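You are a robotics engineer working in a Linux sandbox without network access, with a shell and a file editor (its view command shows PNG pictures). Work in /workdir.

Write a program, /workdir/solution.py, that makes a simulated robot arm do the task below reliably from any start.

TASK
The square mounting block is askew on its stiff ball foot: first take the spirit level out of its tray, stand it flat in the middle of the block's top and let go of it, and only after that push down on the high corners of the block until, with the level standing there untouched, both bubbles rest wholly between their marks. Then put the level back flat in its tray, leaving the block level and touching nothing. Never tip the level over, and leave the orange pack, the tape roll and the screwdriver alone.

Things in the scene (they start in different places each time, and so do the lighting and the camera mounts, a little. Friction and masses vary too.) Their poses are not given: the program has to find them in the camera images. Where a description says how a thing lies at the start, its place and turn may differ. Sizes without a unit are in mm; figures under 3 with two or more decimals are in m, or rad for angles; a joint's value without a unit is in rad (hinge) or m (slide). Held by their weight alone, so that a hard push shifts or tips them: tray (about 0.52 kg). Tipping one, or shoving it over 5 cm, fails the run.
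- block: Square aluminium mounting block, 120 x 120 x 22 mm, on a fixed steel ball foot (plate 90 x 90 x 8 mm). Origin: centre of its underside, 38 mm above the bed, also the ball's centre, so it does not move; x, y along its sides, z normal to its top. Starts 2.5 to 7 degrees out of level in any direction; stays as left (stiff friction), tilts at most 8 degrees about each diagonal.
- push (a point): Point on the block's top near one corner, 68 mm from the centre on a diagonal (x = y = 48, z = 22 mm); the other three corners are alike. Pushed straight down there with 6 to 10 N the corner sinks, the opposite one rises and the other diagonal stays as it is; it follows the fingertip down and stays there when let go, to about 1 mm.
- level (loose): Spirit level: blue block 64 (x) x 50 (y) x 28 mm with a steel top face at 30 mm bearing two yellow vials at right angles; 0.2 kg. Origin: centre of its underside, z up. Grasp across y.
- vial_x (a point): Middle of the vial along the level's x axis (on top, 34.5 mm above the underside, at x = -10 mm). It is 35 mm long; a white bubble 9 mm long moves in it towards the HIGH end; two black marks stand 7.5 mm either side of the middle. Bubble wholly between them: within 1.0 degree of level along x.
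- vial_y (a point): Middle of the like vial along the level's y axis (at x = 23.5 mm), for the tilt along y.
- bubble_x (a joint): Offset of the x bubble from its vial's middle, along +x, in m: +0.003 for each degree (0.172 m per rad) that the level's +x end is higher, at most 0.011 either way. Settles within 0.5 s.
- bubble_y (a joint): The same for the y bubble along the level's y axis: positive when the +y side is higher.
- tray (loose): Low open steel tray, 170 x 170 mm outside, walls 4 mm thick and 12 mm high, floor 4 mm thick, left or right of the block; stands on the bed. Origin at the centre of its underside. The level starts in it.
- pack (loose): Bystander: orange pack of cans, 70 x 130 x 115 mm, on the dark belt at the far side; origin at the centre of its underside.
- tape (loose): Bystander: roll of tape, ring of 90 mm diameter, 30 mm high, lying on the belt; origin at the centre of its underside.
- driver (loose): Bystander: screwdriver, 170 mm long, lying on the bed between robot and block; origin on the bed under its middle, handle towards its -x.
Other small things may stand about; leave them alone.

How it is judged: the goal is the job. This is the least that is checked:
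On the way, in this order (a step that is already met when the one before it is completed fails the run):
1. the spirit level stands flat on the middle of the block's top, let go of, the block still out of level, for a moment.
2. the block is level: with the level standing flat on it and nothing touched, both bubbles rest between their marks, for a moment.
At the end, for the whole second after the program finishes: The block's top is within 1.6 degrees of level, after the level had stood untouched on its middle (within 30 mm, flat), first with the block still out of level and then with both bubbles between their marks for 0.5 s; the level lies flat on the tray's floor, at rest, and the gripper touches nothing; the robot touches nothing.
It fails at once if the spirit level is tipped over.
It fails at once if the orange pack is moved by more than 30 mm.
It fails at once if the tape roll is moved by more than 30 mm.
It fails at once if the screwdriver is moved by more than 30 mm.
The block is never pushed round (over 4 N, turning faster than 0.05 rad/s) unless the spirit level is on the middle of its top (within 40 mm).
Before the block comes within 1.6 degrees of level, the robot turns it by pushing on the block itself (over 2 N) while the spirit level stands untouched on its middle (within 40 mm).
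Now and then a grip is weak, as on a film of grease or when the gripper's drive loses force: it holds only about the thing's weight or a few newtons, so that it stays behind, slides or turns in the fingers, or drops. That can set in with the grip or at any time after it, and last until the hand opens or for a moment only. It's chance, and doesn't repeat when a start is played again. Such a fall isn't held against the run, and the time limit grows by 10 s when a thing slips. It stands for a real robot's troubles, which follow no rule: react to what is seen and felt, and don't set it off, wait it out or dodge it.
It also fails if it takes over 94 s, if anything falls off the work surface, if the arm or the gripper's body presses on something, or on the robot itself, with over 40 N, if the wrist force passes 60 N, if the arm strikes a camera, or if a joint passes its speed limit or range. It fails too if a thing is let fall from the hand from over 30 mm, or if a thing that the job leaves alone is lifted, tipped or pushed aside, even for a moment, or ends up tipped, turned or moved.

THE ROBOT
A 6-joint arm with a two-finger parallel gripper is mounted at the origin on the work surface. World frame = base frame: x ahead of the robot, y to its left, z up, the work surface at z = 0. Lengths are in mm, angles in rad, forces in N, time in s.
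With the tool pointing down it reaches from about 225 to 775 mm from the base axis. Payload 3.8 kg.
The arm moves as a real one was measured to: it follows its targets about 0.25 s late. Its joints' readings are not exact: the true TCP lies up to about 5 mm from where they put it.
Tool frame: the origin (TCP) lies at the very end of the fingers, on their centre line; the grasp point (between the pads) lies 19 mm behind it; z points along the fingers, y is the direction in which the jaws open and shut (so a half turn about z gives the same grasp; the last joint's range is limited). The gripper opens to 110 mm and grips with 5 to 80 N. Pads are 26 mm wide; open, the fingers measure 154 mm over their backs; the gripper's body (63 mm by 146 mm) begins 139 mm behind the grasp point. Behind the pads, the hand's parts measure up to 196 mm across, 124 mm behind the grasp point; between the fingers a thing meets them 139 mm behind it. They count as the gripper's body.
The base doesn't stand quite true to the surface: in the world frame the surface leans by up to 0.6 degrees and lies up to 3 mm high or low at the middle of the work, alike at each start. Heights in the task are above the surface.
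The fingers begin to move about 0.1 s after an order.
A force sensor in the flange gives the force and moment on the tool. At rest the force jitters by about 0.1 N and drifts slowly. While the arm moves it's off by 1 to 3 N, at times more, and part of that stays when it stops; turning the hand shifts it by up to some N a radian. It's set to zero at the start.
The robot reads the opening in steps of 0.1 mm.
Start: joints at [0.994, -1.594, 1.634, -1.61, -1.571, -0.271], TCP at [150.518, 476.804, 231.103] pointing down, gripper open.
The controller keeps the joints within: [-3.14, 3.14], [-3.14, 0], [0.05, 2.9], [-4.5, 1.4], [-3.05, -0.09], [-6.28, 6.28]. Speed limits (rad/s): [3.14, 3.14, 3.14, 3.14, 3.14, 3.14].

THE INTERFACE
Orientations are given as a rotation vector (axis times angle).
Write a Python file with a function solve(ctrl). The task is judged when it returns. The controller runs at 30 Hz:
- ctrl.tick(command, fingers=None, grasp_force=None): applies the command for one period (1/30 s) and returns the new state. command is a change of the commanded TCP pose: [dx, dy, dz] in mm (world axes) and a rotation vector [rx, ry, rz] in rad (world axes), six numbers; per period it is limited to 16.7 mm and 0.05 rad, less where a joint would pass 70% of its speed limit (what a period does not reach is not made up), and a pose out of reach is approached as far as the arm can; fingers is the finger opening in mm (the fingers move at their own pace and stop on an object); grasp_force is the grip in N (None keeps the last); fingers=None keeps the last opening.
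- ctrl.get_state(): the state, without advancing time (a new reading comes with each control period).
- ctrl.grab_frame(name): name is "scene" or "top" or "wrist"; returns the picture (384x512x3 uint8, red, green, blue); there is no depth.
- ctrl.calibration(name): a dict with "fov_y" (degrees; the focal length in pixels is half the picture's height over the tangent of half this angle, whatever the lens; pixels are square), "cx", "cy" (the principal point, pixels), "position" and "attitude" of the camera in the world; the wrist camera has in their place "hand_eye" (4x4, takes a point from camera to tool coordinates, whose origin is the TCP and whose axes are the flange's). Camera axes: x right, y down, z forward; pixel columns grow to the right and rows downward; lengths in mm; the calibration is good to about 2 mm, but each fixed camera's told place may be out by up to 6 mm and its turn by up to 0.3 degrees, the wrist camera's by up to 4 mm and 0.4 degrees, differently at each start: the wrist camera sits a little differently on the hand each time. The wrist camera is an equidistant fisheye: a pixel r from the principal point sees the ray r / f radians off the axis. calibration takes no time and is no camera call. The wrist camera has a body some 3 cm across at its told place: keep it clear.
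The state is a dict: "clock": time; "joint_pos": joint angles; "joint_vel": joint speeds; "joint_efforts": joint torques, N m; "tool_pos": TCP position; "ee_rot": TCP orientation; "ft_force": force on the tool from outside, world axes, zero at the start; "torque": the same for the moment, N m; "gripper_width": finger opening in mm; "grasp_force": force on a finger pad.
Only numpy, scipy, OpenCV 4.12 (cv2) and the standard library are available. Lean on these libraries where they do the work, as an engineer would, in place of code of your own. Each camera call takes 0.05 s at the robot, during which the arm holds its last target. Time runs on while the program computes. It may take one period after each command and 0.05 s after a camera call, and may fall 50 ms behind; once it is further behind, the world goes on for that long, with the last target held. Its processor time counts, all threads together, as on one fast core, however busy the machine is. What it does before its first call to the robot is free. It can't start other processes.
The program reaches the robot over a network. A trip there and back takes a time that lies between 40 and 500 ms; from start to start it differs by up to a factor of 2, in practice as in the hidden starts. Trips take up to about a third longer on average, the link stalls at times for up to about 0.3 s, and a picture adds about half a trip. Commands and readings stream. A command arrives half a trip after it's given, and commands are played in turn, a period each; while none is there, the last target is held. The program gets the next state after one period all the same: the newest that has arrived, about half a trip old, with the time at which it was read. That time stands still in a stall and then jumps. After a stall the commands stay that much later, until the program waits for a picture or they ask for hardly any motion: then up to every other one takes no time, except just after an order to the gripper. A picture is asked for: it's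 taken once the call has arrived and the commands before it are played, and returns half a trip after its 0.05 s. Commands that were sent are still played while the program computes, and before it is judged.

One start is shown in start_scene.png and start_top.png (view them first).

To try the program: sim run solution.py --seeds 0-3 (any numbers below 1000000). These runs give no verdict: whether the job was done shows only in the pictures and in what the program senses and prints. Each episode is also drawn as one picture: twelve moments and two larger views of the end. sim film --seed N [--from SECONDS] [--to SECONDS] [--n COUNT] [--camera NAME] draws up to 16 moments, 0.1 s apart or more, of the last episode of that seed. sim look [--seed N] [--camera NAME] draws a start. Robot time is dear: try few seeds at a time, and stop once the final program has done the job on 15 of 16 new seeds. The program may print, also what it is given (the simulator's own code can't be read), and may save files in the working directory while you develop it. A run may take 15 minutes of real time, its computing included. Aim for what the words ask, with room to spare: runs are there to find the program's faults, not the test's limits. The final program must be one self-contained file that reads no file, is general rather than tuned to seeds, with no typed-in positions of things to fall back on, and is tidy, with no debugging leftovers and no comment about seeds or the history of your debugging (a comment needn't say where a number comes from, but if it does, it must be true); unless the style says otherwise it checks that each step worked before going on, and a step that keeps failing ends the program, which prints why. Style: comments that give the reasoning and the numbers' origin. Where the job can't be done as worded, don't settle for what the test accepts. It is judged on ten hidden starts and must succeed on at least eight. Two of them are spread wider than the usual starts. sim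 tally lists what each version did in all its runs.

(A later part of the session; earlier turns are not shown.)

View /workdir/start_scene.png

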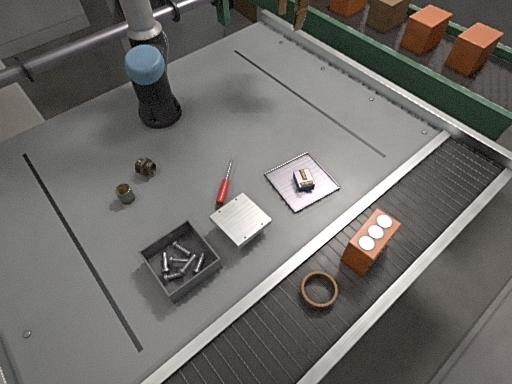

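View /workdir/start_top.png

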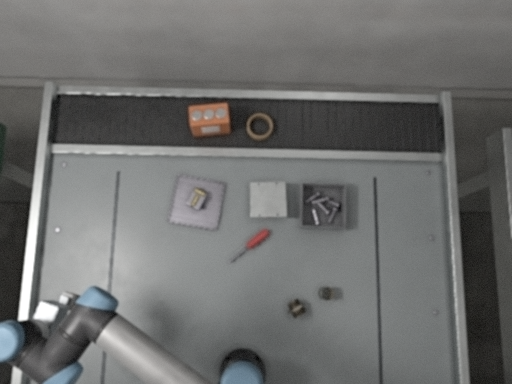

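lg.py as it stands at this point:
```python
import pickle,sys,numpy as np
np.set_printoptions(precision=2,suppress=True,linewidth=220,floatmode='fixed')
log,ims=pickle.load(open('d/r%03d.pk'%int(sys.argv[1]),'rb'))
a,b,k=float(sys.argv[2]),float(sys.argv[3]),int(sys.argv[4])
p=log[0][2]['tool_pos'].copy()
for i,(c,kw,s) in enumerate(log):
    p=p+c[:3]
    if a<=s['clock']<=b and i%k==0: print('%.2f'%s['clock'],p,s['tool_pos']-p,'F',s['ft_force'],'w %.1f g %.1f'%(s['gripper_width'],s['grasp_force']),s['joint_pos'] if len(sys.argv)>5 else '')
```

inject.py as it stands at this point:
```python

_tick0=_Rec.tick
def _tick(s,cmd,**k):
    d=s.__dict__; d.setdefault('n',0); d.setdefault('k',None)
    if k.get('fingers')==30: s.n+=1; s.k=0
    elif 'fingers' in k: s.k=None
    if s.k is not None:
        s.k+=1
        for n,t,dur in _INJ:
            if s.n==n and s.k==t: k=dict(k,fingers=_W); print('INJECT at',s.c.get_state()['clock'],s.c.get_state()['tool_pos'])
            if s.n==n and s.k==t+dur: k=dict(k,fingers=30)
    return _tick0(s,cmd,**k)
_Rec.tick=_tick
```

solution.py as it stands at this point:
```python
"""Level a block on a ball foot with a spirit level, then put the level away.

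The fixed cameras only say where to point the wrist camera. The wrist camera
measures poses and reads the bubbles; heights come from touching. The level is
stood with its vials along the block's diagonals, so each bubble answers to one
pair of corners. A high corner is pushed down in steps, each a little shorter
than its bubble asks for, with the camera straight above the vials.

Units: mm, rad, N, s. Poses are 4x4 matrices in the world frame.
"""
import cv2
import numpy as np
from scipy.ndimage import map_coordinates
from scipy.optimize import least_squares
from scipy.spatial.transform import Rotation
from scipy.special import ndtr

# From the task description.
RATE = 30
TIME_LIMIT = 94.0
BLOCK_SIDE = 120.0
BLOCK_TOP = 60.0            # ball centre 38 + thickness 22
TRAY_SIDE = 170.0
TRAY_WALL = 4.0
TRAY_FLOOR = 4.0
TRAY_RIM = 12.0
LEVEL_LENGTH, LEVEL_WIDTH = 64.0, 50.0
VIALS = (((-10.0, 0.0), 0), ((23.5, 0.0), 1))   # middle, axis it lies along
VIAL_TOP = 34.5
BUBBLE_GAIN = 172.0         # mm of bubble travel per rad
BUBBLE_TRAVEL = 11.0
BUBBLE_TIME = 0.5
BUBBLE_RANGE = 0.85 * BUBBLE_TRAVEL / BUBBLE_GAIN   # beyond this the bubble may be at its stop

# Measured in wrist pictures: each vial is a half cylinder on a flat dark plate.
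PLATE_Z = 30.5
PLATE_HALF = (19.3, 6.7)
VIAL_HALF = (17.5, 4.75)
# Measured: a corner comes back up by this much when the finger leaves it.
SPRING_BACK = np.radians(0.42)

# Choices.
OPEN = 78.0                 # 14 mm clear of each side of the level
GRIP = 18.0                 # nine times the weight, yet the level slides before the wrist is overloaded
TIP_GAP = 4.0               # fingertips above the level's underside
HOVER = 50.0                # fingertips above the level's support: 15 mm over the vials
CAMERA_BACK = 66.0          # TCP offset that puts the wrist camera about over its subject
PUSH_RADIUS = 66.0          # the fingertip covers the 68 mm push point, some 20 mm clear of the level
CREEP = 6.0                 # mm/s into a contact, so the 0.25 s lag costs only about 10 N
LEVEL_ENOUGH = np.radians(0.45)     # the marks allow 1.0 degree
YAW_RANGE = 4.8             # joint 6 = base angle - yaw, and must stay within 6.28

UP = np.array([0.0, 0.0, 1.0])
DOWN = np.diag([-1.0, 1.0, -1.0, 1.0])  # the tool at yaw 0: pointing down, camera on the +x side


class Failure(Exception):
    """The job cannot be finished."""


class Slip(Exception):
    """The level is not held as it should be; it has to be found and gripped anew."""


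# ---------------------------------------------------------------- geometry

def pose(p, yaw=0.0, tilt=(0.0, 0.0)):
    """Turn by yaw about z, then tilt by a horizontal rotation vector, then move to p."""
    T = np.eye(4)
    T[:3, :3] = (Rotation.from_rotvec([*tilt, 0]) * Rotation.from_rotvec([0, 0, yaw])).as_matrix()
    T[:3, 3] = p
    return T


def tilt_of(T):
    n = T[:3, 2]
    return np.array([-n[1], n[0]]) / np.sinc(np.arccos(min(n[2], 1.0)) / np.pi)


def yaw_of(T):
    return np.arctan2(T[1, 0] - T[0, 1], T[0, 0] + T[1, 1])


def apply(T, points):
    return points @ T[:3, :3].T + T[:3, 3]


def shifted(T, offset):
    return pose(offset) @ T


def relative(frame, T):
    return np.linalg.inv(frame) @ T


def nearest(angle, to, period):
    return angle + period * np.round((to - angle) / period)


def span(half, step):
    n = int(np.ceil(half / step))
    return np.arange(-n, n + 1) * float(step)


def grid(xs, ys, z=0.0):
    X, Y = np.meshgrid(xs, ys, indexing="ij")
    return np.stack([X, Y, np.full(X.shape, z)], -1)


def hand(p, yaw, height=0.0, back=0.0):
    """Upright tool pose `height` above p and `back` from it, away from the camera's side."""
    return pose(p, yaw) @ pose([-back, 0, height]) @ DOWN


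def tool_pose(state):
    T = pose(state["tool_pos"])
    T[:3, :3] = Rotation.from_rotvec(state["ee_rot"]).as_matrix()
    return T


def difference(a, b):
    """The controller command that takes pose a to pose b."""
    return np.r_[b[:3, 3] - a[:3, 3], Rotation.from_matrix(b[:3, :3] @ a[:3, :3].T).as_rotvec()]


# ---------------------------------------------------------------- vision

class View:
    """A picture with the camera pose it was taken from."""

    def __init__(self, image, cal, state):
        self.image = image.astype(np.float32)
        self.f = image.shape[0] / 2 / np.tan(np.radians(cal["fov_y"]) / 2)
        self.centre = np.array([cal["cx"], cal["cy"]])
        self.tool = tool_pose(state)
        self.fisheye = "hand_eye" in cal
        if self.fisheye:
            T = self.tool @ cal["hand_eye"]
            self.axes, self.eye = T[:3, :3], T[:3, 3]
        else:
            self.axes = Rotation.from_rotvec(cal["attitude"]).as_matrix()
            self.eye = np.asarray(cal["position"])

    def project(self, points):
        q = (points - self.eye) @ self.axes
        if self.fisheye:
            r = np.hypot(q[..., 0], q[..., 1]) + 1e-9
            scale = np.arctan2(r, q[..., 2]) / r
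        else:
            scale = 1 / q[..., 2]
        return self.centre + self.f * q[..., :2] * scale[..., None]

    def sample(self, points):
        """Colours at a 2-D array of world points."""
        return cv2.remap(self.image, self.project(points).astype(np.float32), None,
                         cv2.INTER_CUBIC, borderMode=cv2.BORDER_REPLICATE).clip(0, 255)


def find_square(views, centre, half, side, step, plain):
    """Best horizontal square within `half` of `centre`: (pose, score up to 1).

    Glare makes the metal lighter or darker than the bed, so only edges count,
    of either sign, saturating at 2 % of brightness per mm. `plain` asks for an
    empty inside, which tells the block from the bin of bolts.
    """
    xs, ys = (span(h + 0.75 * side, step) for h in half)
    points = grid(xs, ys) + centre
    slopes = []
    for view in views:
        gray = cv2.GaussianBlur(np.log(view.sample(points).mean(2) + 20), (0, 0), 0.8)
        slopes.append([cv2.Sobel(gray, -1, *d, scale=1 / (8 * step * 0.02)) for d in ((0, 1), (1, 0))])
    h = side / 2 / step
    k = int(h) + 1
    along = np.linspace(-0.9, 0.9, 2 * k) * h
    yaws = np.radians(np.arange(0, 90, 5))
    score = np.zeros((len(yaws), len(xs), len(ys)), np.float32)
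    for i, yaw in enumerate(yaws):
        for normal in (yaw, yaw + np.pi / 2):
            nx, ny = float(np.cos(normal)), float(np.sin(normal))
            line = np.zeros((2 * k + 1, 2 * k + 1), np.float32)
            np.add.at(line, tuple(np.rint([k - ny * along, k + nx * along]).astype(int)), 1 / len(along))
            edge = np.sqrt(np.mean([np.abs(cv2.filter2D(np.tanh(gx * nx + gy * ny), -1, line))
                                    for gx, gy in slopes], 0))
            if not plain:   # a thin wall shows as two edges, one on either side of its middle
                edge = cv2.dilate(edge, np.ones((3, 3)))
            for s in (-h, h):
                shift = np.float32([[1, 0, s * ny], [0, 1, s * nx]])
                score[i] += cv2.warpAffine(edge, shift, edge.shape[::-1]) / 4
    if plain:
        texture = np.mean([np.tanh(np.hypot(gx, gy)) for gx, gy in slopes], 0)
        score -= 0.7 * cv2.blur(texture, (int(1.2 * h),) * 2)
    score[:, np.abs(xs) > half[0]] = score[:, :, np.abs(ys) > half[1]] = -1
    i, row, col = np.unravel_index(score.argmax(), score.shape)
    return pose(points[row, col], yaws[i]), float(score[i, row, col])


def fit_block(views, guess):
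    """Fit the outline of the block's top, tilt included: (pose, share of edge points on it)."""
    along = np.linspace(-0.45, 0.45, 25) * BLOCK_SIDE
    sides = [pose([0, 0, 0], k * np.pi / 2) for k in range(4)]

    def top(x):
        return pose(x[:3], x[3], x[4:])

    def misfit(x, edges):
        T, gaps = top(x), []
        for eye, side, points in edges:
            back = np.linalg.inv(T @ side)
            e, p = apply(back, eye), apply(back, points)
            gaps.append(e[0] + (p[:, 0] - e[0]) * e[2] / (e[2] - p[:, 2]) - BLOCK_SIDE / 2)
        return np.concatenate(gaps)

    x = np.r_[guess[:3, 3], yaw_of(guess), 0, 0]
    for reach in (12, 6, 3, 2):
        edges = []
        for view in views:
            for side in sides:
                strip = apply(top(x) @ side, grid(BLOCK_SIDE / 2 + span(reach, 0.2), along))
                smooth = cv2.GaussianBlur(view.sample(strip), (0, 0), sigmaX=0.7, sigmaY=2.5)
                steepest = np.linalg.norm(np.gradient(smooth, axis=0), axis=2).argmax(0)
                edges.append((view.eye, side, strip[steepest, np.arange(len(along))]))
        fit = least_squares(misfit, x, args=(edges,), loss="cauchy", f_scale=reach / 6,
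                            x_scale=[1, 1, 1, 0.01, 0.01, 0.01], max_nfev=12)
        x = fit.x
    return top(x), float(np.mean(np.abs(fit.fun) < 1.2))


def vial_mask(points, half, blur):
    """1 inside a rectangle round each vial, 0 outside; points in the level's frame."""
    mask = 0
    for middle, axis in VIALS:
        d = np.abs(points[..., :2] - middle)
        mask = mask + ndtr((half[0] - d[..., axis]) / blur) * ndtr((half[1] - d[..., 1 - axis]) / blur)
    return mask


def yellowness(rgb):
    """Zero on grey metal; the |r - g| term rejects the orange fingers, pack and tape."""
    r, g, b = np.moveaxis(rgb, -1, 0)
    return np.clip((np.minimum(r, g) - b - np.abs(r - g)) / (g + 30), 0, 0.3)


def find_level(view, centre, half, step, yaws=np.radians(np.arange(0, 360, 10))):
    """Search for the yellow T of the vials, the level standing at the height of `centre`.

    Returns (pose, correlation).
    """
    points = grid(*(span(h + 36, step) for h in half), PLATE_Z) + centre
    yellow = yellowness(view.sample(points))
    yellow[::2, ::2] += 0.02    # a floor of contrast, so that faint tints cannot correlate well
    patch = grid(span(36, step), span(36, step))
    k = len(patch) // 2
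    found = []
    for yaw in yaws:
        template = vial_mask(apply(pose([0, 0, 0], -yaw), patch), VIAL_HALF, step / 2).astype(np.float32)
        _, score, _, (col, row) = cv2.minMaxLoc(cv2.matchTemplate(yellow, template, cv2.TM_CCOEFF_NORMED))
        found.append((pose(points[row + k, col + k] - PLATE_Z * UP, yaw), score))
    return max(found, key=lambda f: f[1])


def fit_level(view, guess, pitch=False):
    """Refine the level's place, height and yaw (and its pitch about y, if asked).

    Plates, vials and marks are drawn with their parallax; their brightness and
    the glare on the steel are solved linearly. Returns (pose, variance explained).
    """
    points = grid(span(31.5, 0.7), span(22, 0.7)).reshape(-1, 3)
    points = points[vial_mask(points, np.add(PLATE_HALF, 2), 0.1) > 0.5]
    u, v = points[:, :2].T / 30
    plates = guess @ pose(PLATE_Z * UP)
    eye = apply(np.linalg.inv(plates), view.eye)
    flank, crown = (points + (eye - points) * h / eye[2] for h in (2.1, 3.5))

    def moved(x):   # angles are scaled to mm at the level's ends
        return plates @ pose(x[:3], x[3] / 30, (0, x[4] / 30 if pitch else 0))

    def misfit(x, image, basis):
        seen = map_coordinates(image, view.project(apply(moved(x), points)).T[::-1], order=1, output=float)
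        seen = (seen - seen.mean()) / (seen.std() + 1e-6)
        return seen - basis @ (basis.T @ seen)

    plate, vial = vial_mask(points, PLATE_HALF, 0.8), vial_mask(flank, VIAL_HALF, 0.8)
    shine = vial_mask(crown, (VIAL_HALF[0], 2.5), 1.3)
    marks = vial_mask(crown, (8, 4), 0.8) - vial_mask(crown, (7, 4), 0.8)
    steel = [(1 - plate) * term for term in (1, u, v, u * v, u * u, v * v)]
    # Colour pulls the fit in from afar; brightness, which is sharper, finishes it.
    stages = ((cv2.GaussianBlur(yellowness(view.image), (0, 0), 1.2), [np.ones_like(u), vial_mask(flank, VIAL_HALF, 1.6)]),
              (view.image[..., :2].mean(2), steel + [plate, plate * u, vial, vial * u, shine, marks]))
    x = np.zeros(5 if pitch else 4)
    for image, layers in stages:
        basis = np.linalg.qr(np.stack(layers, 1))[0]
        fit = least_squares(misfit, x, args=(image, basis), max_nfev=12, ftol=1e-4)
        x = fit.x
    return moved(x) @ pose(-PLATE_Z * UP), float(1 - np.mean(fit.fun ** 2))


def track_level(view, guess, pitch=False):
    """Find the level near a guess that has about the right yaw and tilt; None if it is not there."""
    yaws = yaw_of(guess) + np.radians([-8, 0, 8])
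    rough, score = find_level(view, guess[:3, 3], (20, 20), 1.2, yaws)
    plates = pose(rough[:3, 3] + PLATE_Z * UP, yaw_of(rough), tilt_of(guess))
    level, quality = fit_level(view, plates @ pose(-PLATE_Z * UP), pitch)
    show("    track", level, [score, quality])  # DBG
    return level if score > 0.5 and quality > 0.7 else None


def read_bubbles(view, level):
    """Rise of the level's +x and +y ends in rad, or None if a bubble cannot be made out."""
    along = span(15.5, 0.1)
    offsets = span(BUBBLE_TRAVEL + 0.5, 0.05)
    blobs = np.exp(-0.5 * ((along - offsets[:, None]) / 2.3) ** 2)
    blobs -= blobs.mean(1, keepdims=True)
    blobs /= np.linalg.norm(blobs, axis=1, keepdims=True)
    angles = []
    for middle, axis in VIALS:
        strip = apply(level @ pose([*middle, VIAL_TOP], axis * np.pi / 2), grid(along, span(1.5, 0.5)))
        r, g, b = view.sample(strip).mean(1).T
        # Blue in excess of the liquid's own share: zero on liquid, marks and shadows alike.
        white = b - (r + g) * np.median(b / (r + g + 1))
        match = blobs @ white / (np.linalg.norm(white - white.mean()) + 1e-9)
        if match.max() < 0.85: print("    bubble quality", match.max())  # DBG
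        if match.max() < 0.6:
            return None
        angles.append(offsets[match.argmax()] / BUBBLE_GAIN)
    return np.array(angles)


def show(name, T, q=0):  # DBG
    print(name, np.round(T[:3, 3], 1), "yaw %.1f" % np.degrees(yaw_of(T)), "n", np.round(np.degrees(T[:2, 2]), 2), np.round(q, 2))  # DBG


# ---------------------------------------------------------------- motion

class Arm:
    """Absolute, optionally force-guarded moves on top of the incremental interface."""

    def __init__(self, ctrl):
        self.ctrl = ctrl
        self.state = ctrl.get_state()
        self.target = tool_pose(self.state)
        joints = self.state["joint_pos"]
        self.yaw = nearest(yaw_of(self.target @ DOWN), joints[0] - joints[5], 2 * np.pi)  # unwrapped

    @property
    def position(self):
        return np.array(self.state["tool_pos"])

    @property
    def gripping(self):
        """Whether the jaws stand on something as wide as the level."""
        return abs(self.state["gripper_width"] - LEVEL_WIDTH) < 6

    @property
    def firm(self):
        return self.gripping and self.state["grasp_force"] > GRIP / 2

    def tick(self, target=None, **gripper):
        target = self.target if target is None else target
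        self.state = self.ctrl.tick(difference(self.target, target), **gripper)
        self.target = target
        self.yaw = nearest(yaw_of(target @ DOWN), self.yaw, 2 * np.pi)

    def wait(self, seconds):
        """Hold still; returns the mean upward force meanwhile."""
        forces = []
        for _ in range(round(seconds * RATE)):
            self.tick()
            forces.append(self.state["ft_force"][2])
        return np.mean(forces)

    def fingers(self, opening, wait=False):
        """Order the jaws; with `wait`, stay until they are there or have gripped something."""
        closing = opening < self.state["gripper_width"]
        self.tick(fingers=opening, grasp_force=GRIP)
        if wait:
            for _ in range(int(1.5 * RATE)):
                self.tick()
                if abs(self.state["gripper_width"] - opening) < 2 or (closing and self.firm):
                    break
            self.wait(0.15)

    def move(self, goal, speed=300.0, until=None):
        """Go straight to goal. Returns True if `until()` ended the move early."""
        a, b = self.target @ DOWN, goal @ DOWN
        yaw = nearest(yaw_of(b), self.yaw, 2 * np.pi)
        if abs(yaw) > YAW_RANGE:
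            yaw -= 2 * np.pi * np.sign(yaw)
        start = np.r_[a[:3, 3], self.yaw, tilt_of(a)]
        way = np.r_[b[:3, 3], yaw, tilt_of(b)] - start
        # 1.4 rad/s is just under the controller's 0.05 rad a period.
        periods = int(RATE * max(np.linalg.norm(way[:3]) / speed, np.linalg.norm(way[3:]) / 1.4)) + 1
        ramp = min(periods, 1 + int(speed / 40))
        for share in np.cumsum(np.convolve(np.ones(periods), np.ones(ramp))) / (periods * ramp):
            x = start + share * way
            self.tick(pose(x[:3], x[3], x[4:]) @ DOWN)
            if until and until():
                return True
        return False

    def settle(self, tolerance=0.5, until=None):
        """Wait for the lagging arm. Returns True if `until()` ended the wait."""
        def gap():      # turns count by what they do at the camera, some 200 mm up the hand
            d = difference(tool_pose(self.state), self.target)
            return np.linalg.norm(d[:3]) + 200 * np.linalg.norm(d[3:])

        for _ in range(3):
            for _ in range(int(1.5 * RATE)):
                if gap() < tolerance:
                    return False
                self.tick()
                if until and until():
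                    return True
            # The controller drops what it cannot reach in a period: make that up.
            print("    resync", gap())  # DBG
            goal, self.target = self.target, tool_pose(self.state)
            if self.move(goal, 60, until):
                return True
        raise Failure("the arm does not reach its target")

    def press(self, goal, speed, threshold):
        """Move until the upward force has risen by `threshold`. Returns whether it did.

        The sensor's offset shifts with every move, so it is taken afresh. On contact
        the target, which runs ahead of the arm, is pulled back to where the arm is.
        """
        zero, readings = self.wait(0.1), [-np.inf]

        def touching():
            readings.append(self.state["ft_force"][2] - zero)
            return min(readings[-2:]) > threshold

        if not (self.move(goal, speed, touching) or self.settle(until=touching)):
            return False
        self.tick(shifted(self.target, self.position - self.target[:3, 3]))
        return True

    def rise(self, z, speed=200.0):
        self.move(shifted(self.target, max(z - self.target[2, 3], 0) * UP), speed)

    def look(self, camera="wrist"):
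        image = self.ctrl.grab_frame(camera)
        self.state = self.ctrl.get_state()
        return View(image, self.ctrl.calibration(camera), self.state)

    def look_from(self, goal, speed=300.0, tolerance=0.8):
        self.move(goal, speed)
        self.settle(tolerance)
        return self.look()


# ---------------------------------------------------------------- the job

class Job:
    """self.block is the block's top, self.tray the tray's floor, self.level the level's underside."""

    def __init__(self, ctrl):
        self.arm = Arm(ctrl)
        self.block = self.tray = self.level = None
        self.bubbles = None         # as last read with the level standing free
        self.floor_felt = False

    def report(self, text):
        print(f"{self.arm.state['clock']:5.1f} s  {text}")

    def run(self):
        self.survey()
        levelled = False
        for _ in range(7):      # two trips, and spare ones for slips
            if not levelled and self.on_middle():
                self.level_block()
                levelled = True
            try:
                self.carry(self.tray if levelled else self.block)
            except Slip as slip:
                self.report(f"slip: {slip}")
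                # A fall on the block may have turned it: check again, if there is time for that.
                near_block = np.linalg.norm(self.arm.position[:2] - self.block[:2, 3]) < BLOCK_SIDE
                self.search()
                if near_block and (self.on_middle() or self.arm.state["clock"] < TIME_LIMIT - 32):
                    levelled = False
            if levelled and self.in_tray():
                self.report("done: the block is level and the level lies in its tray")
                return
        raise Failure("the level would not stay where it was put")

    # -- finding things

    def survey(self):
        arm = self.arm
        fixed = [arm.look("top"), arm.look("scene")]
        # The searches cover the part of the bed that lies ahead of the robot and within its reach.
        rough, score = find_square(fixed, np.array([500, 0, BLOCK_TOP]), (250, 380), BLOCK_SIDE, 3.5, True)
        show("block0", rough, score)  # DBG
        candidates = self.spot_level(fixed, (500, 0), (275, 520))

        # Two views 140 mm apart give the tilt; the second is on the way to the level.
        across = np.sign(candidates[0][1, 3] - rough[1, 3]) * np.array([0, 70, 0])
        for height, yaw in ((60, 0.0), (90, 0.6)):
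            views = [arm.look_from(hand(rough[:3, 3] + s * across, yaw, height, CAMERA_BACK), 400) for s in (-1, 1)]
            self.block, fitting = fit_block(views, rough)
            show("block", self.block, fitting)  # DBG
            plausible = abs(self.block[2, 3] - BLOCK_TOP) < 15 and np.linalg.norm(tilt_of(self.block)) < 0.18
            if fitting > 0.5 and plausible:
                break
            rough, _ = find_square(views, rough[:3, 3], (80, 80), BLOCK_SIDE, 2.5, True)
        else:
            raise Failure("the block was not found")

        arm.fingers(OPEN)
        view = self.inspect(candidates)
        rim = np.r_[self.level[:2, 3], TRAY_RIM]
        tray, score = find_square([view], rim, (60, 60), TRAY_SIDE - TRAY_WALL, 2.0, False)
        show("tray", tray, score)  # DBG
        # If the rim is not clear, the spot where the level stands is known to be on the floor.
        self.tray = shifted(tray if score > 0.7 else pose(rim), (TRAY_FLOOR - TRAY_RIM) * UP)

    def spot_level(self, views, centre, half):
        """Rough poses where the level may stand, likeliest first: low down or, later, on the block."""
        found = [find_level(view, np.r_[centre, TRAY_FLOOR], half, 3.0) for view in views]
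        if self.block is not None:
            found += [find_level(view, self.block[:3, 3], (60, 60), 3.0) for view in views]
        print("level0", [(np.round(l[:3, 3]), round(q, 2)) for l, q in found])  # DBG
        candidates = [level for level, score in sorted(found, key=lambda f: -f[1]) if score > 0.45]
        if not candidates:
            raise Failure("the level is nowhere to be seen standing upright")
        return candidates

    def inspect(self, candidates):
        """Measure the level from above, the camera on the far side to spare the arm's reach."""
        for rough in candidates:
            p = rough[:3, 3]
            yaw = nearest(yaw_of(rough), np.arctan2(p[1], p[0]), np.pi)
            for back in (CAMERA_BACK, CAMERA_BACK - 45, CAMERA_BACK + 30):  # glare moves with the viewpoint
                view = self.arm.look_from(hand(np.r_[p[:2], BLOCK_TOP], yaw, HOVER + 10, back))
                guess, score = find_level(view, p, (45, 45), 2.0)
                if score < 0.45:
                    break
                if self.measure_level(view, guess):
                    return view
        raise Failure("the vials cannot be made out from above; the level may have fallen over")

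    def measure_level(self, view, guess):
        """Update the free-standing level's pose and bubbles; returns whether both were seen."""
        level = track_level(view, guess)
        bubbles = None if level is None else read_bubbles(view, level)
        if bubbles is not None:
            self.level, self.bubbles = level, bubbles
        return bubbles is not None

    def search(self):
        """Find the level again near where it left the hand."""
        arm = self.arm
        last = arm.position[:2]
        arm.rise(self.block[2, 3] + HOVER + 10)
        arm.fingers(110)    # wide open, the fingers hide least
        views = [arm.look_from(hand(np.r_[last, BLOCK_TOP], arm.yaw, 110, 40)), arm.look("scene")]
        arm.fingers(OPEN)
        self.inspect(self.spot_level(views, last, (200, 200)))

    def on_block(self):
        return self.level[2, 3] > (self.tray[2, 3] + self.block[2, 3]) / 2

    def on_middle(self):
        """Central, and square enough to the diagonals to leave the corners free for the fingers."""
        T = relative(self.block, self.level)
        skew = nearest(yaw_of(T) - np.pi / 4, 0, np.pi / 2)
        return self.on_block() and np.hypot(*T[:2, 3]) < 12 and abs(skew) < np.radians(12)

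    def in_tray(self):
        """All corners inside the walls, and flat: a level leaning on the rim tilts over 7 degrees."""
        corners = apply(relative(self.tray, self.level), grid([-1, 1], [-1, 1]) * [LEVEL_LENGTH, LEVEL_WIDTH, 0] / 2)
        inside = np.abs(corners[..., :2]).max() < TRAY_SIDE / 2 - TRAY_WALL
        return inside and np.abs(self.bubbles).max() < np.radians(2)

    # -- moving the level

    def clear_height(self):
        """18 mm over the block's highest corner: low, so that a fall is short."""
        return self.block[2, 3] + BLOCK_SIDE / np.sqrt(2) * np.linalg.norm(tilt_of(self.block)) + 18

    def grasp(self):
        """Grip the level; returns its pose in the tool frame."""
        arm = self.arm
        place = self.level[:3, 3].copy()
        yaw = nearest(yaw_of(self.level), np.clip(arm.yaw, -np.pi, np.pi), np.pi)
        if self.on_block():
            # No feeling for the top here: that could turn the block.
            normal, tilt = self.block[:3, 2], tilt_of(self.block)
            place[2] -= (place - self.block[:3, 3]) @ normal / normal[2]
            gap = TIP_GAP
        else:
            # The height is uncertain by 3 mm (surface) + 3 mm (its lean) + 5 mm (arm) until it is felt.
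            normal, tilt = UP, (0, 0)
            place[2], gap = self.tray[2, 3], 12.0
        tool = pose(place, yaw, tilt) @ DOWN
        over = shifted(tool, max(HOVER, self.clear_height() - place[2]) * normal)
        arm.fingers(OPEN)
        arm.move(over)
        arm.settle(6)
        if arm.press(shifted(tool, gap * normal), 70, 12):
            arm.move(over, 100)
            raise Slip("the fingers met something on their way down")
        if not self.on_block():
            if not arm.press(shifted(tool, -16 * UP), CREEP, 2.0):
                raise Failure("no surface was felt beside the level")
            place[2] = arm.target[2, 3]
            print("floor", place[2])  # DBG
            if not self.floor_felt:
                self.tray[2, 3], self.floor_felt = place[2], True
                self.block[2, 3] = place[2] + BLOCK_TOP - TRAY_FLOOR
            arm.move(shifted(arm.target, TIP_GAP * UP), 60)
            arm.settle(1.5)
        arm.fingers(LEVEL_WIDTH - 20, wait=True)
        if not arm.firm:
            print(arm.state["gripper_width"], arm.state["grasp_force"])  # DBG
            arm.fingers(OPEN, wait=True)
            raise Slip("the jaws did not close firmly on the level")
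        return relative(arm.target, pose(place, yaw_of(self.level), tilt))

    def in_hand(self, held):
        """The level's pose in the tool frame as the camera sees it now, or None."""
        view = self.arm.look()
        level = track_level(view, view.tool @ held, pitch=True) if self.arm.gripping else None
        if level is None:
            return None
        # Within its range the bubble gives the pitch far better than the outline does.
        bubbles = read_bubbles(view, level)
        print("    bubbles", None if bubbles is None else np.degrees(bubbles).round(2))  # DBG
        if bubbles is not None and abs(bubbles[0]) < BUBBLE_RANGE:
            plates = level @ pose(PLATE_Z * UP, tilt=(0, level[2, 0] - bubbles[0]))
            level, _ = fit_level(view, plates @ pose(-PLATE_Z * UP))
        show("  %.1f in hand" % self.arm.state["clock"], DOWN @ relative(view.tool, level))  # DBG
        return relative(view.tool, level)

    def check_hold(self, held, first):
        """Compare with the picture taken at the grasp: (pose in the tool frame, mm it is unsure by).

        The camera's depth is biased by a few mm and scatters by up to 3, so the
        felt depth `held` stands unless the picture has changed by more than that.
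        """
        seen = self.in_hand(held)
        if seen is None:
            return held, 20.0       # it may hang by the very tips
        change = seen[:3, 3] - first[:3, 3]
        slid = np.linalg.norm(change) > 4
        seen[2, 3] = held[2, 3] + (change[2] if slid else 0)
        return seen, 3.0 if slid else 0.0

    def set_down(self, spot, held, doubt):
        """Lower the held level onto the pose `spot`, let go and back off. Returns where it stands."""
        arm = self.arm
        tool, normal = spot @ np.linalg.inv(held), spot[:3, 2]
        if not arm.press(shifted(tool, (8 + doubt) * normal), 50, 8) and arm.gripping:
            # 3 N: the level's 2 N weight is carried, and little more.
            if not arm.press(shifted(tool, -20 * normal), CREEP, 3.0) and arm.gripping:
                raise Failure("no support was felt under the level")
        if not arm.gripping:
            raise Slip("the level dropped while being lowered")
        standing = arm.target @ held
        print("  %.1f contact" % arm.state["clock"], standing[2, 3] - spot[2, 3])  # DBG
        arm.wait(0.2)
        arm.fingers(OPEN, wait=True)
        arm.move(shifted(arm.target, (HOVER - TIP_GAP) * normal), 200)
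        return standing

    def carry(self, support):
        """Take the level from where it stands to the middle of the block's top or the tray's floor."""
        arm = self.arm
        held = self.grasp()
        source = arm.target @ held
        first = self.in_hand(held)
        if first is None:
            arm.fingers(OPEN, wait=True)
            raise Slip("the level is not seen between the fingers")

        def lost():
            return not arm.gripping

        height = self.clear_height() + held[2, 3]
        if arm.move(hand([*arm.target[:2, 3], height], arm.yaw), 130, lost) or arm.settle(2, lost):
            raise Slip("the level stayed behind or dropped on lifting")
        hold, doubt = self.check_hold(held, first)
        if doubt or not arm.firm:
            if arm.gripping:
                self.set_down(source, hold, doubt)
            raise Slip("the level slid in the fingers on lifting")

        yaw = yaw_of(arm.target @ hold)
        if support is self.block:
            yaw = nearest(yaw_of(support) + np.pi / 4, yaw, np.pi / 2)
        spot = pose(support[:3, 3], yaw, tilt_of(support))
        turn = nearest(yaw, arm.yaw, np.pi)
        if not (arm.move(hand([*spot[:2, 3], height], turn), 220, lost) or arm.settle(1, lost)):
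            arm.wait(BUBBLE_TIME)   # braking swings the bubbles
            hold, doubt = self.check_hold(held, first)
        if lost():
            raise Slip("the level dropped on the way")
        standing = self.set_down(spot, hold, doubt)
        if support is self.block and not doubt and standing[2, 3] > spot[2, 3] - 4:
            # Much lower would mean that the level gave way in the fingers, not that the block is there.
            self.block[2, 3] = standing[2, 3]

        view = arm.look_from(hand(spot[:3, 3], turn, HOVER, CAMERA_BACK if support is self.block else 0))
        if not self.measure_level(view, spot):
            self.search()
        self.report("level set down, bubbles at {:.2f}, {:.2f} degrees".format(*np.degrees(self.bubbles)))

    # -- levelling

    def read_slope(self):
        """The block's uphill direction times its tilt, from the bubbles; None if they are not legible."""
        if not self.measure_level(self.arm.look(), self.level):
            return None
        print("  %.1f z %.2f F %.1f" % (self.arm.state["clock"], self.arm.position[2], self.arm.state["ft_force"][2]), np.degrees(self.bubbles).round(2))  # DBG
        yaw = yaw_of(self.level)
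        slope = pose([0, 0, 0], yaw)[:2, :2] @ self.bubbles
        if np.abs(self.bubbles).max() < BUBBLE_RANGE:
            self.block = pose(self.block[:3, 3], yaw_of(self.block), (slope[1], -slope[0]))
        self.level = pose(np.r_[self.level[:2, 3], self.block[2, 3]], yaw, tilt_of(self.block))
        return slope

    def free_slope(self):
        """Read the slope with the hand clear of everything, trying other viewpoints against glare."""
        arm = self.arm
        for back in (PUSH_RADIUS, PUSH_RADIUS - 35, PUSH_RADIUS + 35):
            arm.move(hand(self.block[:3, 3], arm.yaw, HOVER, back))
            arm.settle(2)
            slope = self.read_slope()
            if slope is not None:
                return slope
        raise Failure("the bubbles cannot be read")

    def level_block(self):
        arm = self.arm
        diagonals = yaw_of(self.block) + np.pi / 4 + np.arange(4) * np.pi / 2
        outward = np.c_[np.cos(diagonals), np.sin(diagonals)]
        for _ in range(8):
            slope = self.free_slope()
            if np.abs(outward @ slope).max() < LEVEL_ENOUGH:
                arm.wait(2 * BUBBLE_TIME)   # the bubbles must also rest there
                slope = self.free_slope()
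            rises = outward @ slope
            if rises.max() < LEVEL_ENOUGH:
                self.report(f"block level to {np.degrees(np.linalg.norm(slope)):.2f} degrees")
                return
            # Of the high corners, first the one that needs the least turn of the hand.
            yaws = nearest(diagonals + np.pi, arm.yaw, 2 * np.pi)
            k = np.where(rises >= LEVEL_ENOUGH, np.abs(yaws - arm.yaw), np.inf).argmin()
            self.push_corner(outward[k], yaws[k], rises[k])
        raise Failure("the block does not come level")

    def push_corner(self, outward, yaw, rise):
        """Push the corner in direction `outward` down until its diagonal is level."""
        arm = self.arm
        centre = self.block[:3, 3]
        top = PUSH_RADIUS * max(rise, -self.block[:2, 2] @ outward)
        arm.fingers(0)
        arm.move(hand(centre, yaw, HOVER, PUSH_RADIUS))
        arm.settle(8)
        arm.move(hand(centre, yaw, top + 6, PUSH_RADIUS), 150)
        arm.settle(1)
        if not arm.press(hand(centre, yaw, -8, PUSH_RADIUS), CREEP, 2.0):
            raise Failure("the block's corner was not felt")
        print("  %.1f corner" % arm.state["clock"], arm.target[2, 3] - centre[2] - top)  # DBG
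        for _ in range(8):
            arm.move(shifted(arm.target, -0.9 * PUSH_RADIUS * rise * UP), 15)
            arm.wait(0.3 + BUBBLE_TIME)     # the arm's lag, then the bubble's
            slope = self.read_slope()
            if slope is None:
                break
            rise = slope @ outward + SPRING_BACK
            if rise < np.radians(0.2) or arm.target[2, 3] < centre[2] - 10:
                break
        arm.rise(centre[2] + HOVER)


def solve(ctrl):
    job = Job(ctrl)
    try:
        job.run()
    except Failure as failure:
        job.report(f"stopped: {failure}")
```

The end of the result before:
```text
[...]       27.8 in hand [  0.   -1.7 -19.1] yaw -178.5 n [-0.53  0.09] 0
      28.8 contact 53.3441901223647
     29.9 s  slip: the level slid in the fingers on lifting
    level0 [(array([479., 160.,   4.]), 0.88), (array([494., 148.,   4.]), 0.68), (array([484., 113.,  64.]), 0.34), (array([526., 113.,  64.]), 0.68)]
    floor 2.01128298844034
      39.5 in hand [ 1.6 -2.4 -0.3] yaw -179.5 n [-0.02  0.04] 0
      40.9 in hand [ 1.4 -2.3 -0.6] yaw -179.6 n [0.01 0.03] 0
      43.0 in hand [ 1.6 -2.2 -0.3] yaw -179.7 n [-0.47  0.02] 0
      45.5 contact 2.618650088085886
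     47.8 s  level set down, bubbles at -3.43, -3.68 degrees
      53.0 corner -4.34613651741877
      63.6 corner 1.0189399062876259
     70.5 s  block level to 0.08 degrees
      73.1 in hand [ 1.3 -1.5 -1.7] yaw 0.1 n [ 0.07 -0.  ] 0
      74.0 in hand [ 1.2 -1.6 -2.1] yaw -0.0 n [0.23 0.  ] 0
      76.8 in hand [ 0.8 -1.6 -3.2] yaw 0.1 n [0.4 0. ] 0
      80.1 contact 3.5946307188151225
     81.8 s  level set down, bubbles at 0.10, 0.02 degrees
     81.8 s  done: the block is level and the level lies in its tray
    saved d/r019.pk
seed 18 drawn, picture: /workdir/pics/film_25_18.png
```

```bash
cd /workdir; python3 -c "
import pickle,mont
o=[]
for r,ii in ((18,(11,12,13)),(19,(7,9,10,11,12,14))):
  log,ims=pickle.load(open('d/r%03d.pk'%r,'rb'))
  o+=[ims[i][1][...,::-1] for i in ii]
mont.mont(o,'m1.png',3,1.1)"; python3 lg.py 18 29.6 31.2 2
```

View /workdir/m1.png

```text
29.64 [ 578.46 -186.26   72.03] [-0.13  0.13 14.04] F [ 3.53 -3.31  1.44] w 78.0 g 0.0 
29.71 [ 578.46 -186.26   67.50] [-0.02  0.05 16.64] F [ 3.02 -2.74  1.29] w 78.0 g 0.0 
29.77 [ 578.46 -186.26   62.98] [ 0.03  0.01 18.31] F [ 3.37 -3.17  1.17] w 78.0 g 0.0 
29.84 [ 578.46 -186.26   58.45] [ 0.03  0.00 19.31] F [ 2.33 -3.62  1.10] w 78.0 g 0.0 
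29.91 [ 578.46 -186.26   53.93] [ 0.07 -0.03 19.96] F [ 2.73 -3.05  0.58] w 78.0 g 0.0 
29.98 [ 578.46 -186.26   49.40] [ 0.08 -0.03 20.32] F [ 2.07 -2.93  0.54] w 78.0 g 0.0 
30.04 [ 578.46 -186.26   44.88] [ 0.09 -0.04 20.55] F [ 3.16 -2.57  0.86] w 78.0 g 0.0 
30.11 [ 578.46 -186.26   40.35] [ 0.08 -0.04 20.67] F [ 3.14 -2.65  0.67] w 78.0 g 0.0 
30.18 [ 578.46 -186.26   35.83] [ 0.33 -0.21 21.04] F [ 1.87 -3.66  9.91] w 78.0 g 4.5 
30.24 [ 578.46 -186.26   31.30] [ 0.61 -0.70 21.65] F [-0.23 -6.07 19.54] w 78.0 g 9.9 
30.31 [ 579.49 -187.17   51.36] [ 0.54 -0.15 -1.28] F [-6.67 -1.30 49.68] w 77.9 g 24.3 
30.38 [ 579.39 -187.09   54.58] [ 2.13 -0.48 -6.95] F [ 3.78 -4.40 27.48] w 77.9 g 7.8 
30.44 [ 579.21 -186.92   61.01] [  1.58  -0.99 -17.85] F [ 1.60 -7.51 36.46] w 77.9 g 18.7 
30.51 [ 579.02 -186.76   67.44] [  1.97  -1.25 -23.49] F [ 1.89 -5.34 32.38] w 77.9 g 15.7 
30.57 [ 578.84 -186.59   73.87] [  1.83  -1.27 -27.51] F [ 3.69 -5.67 21.03] w 78.0 g 10.5 
30.64 [ 578.65 -186.42   80.30] [  1.55  -1.15 -30.45] F [ 4.87 -5.13  8.76] w 78.0 g 4.7 
30.71 [ 578.50 -186.29   85.66] [  0.94  -0.73 -31.70] F [ 3.05 -2.22  0.08] w 78.0 g 0.1 
30.77 [ 578.46 -186.26   87.74] [  0.39  -0.32 -28.80] F [ 4.47 -2.68 -0.37] w 78.0 g 0.0 
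30.84 [ 578.46 -186.26   92.76] [  0.28  -0.18 -28.00] F [ 3.47 -2.81 -0.19] w 78.0 g 0.0 
30.91 [ 578.46 -186.26  101.79] [  0.22  -0.10 -31.55] F [ 3.01 -3.07 -0.23] w 78.0 g 0.0 
30.98 [ 578.46 -186.26  112.82] [  0.08   0.00 -37.84] F [ 3.00 -2.01 -0.13] w 78.0 g 0.0 
31.04 [ 578.46 -186.26  119.85] [ -0.09   0.11 -39.85] F [ 3.99 -2.89 -0.90] w 78.0 g 0.0 
31.11 [ 578.46 -186.26  122.86] [ -0.15   0.15 -36.46] F [ 3.12 -3.10 -0.65] w 78.0 g 0.0 
31.18 [ 577.87 -185.72  123.82] [  0.53  -0.43 -29.88] F [ 2.80 -2.06 -0.92] w 78.0 g 0.0
```

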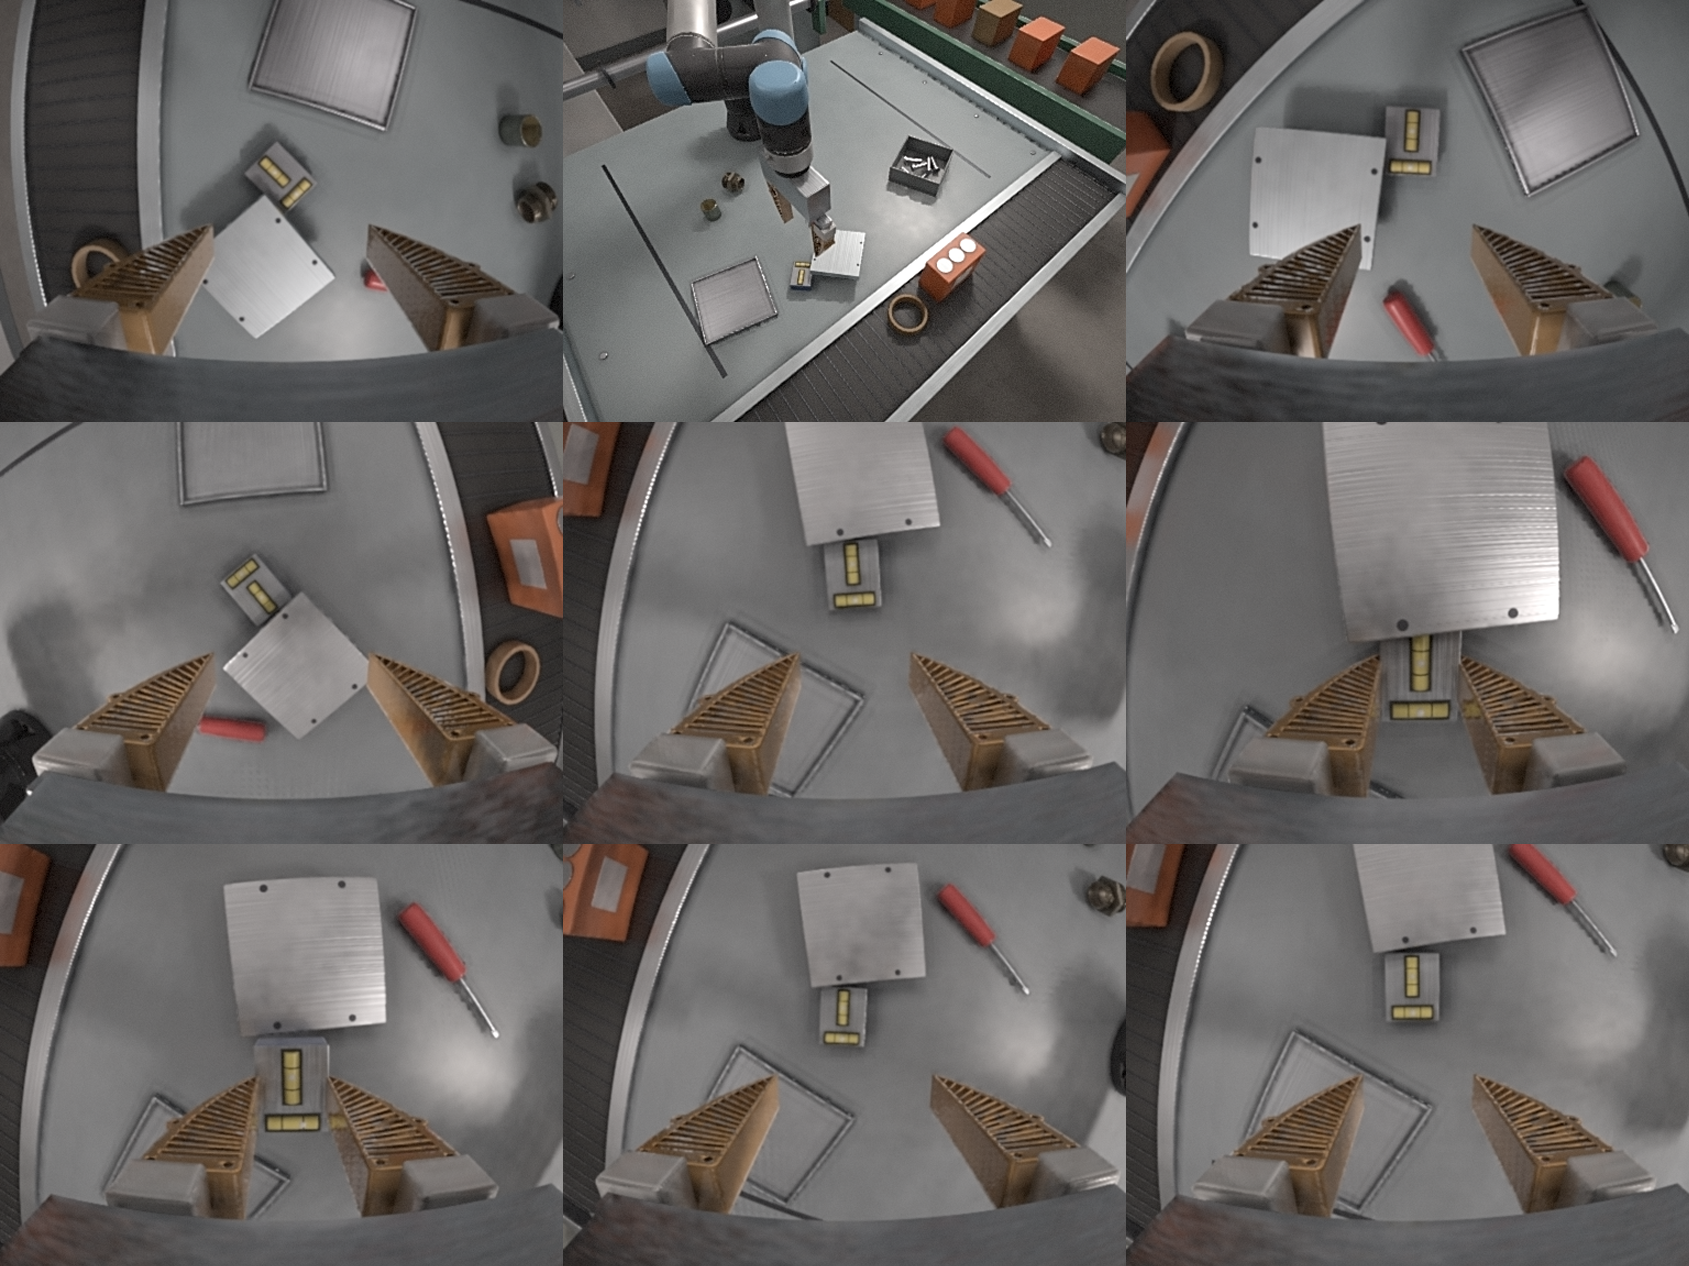

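```bash
cd /workdir; python3 lg.py 19 11.9 13.7 3; python3 -c "
import pickle,mont
log,ims=pickle.load(open('d/r019.pk','rb'))
mont.mont([ims[i][1][160:290,200:330,::-1] for i in (5,6)],'m1.png',2,6)"
```

View /workdir/m1.png

```text
11.95 [534.66 335.35  11.66] [-0.02 -0.01 -0.18] F [ 0.40 -0.00 -1.27] w 48.7 g 18.0 
12.05 [534.66 335.35  11.66] [-0.06 -0.03 -0.16] F [ 0.32 -0.55 -1.42] w 48.7 g 18.0 
12.37 [534.66 335.35  17.84] [-0.10 -0.04 -6.33] F [-0.00 -0.59 -2.05] w 48.7 g 18.0 
12.47 [534.66 335.35  30.21] [ -0.18  -0.07 -18.33] F [-0.37  0.01 -1.74] w 48.9 g 14.7 
12.57 [534.66 335.35  42.57] [ -0.23  -0.10 -27.46] F [ 0.21 -0.21 -2.38] w 48.9 g 13.8 
12.67 [534.66 335.35  54.94] [ -0.23  -0.09 -32.66] F [ 0.26  0.10 -3.46] w 48.4 g 18.0 
12.77 [534.66 335.35  67.30] [ -0.09  -0.03 -35.16] F [-0.27 -0.37 -3.04] w 48.4 g 18.0 
12.87 [534.66 335.35  79.67] [  0.02   0.01 -36.32] F [ 0.99 -1.25 -2.38] w 48.4 g 18.0 
12.97 [534.66 335.35  91.00] [  0.10   0.03 -35.82] F [-0.46 -0.64 -1.44] w 48.4 g 18.0 
13.07 [534.66 335.35  94.10] [  0.14   0.05 -26.80] F [ 0.51 -0.63 -2.45] w 48.4 g 18.0 
13.17 [534.66 335.35  94.10] [  0.23   0.09 -15.48] F [-0.35 -1.16 -1.98] w 48.4 g 18.0 
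13.27 [534.66 335.35  94.10] [ 0.21  0.08 -7.78] F [ 0.11 -0.13 -1.22] w 48.4 g 18.0 
13.37 [534.66 335.35  94.10] [ 0.07  0.03 -3.77] F [-0.21 -0.17 -1.92] w 48.4 g 18.0 
13.47 [534.66 335.35  94.10] [-0.03 -0.01 -1.84] F [-0.48  0.09 -1.74] w 48.4 g 18.0
```

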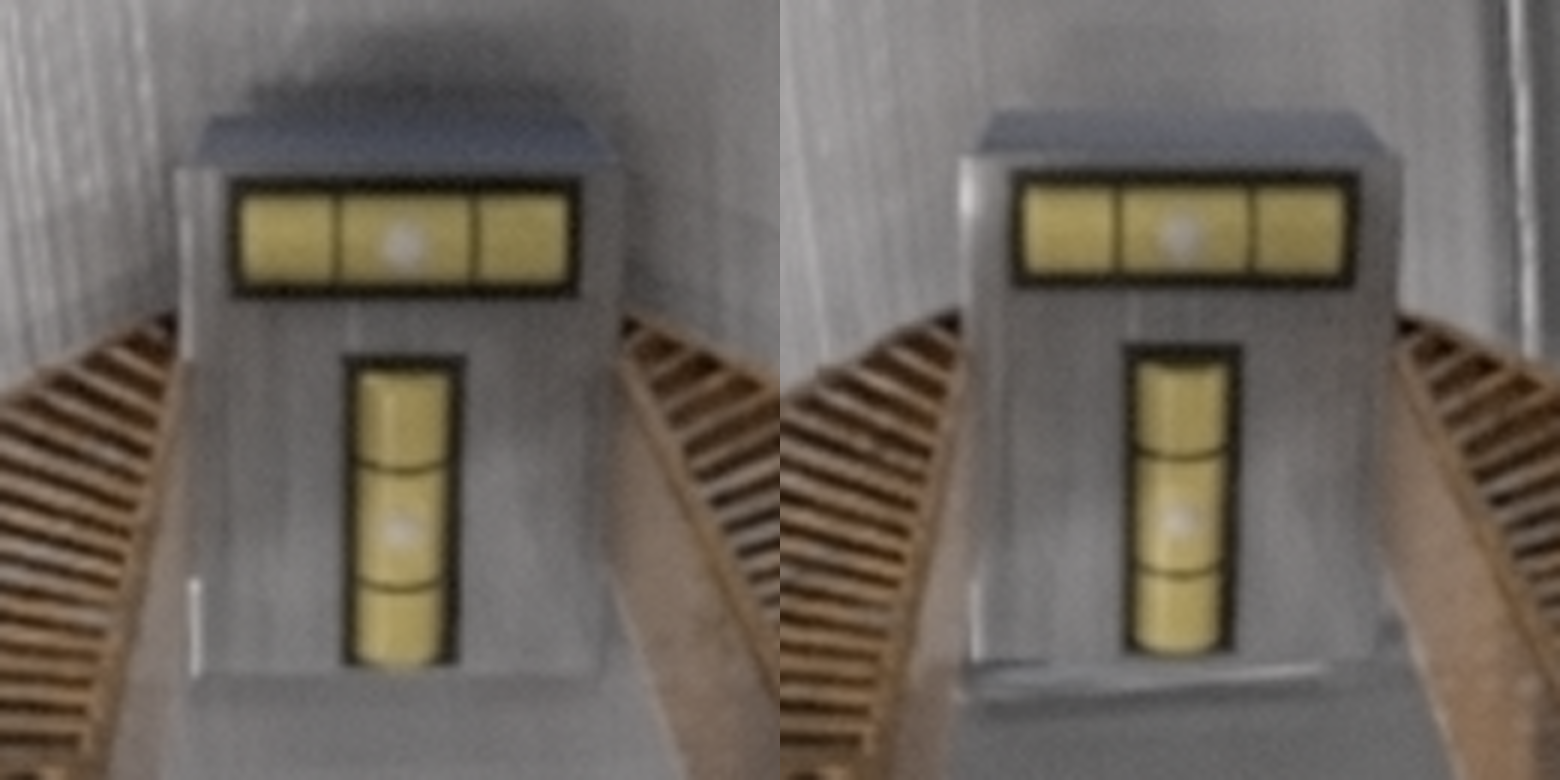

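```bash
cd /workdir; python3 - <<'E'
s=open('solution.py').read()
def rep(a,b):
    global s
    assert s.count(a)==1,a
    s=s.replace(a,b)
def cut(a,b,new):
    global s
    i=s.index(a); j=s.index(b,i); s=s[:i]+new+s[j:]
rep("OPEN = 78.0                 # 14 mm clear of each side of the level\n","JAW_ROOM = 14.0             # between each open finger and the level\n")
rep("BUBBLE_TIME = 0.5\n","BUBBLE_TIME = 0.5\n")
rep("TRAY_SIDE = 170.0\n","TRAY_SIDE = 170.0\n")
rep("\n# Measured in wrist","PAD_WIDTH = 26.0\nFINGER_THICKNESS = 16.0     # at the block's height; they taper from 22 mm to a point\n\n# Measured in wrist")
rep("        self.target = tool_pose(self.state)\n        joints","        self.target = tool_pose(self.state)\n        self.width = LEVEL_WIDTH    # of the level between the jaws, in the grip in use\n        joints")
rep('self.state["gripper_width"] - LEVEL_WIDTH) < 6','self.state["gripper_width"] - self.width) < 6')
rep('''    def move(self''','''    def open(self, wait=False):
        self.fingers(self.width + 2 * JAW_ROOM, wait)

    def move(self''')
s=s.replace("arm.fingers(OPEN, wait=True)","arm.open(wait=True)").replace("arm.fingers(OPEN)","arm.open()")
rep("        self.floor_felt = False\n","        self.floor_felt = False\n        self.blocked = False        # whether the fingers were stopped on their last way down\n")
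cut("    def grasp(self):","    def in_hand(self",'''    def clearance(self, frame, xs, ys):
        """Least distance, seen from above, from a grid of points in `frame` to the block."""
        beyond = np.abs(apply(relative(pose(self.block[:3, 3], yaw_of(self.block)), frame), grid(xs, ys))[..., :2])
        beyond -= BLOCK_SIDE / 2
        return np.min(np.linalg.norm(beyond.clip(0), axis=2) + beyond.max(2).clip(None, 0))

    def choose_grip(self):
        """(Frame on the level with its y along the jaws, width gripped).

        Centrally across y, unless the level has fallen so close to the block
        that only a grip off centre or across x leaves room for the fingers.
        """
        level = pose(self.level[:3, 3], yaw_of(self.level))
        options = []
        for turn, width in ((0, LEVEL_WIDTH), (np.pi / 2, LEVEL_LENGTH)):
            for offset in (0, -12, 12):
                frame = level @ pose([0, 0, 0], turn) @ pose([offset, 0, 0])
                finger = width / 2 + JAW_ROOM + np.linspace(0, FINGER_THICKNESS, 4)
                room = self.clearance(frame, span(PAD_WIDTH / 2, 3.25), np.r_[finger, -finger])
                if self.on_block() or room > 10:
                    return frame, width
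                options.append((room, frame, width))
        room, frame, width = max(options, key=lambda option: option[0])
        if room < 0:
            raise Failure("the level lies too close to the block to be gripped")
        return frame, width

    def grasp(self):
        """Grip the level; returns its pose in the tool frame."""
        arm = self.arm
        frame, arm.width = self.choose_grip()
        place = frame[:3, 3].copy()
        yaw = nearest(yaw_of(frame), np.clip(arm.yaw, -np.pi, np.pi), np.pi)
        if self.on_block():
            # No feeling for the top here: that could turn the block.
            normal, tilt, gap = self.block[:3, 2], tilt_of(self.block), TIP_GAP
            place[2] -= (place - self.block[:3, 3]) @ normal / normal[2]
        else:
            # Until felt, the height is unsure by 3 mm (surface) + 3 mm (its lean) + 5 mm (arm).
            normal, tilt, gap = UP, (0, 0), 14.0
            place[2] = self.tray[2, 3]
        tool = pose(place, yaw, tilt) @ DOWN
        over = shifted(tool, max(HOVER, self.clear_height() - place[2]) * normal)
        arm.open()
        arm.move(over)
        arm.settle(3)
        if arm.press(shifted(tool, gap * normal), LOWER, 7):
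            arm.move(over, 100)
            if self.blocked:
                raise Failure("the fingers cannot get down beside the level")
            self.blocked = True
            raise Slip("the fingers met something on their way down")
        self.blocked = False
        if not self.on_block():
            if not arm.press(shifted(tool, -16 * UP), CREEP, 2.0):
                raise Failure("no surface was felt beside the level")
            place[2] = arm.target[2, 3]
            print("floor", place[2], arm.width)  # DBG
            if not self.floor_felt:
                self.tray[2, 3], self.floor_felt = place[2], True
                self.block[2, 3] = place[2] + BLOCK_TOP - TRAY_FLOOR
            arm.move(shifted(arm.target, TIP_GAP * UP), 60)
            arm.settle(1.5)
        arm.fingers(arm.width - 20, wait=True)
        if not arm.firm:
            arm.open(wait=True)
            raise Slip("the jaws did not close firmly on the level")
        held = relative(arm.target, pose(place, yaw_of(frame), tilt) @ relative(frame, pose(self.level[:3, 3], yaw_of(self.level))))

        # The block overhangs its foot: a level standing right beside it is drawn away before it is lifted.
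        room = self.clearance(arm.target @ held, span(LEVEL_LENGTH / 2, 4), span(LEVEL_WIDTH / 2, 5))
        if not self.on_block() and room < 12:
            away = place[:2] - self.block[:2, 3]
            print("room", room)  # DBG
            arm.move(shifted(arm.target, [*(away / np.linalg.norm(away) * 1.4 * (12 - room)), 2]), LOWER)
            arm.settle(1)
        return held

''')
rep("CREEP = 6.0 ","LOWER = 40.0                # mm/s close to things, where no contact is expected\nCREEP = 6.0 ")
rep("(8 + doubt) * normal), 50, 8)","(8 + doubt) * normal), LOWER, 7)")
rep('''        yaw = yaw_of(arm.target @ hold)
        if support is self.block:
            yaw = nearest(yaw_of(support) + np.pi / 4, yaw, np.pi / 2)
        spot = pose(support[:3, 3], yaw, tilt_of(support))
        turn = nearest(yaw, arm.yaw, np.pi)
''','''        yaw = yaw_of(arm.target @ hold)
        if support is self.block:
            yaw = nearest(yaw_of(support) + np.pi / 4, yaw, np.pi / 2)
        spot = pose(support[:3, 3], yaw, tilt_of(support))
        turn = nearest(yaw, arm.yaw, np.pi / 2)
''')
rep("if support is self.block and not doubt and standing[2, 3] > spot[2, 3] - 4:","if support is self.block and not doubt and -4 < standing[2, 3] - spot[2, 3] < 6:")
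rep("# Much lower would mean that the level gave way in the fingers, not that the block is there.","# A larger difference would mean that the level gave way in the fingers.")
open('solution.py','w').write(s)
E
sed -i "s/if k.get('fingers')==30: s.n+=1; s.k=0/if k.get('fingers') in (30,44): s.n+=1; s.k=0; s.w=k['fingers']/; s/k=dict(k,fingers=30)/k=dict(k,fingers=s.w)/" inject.py; grep -n "nearest(yaw, arm.yaw" solution.py
```

```text
739:        turn = nearest(yaw, arm.yaw, np.pi / 2)
```

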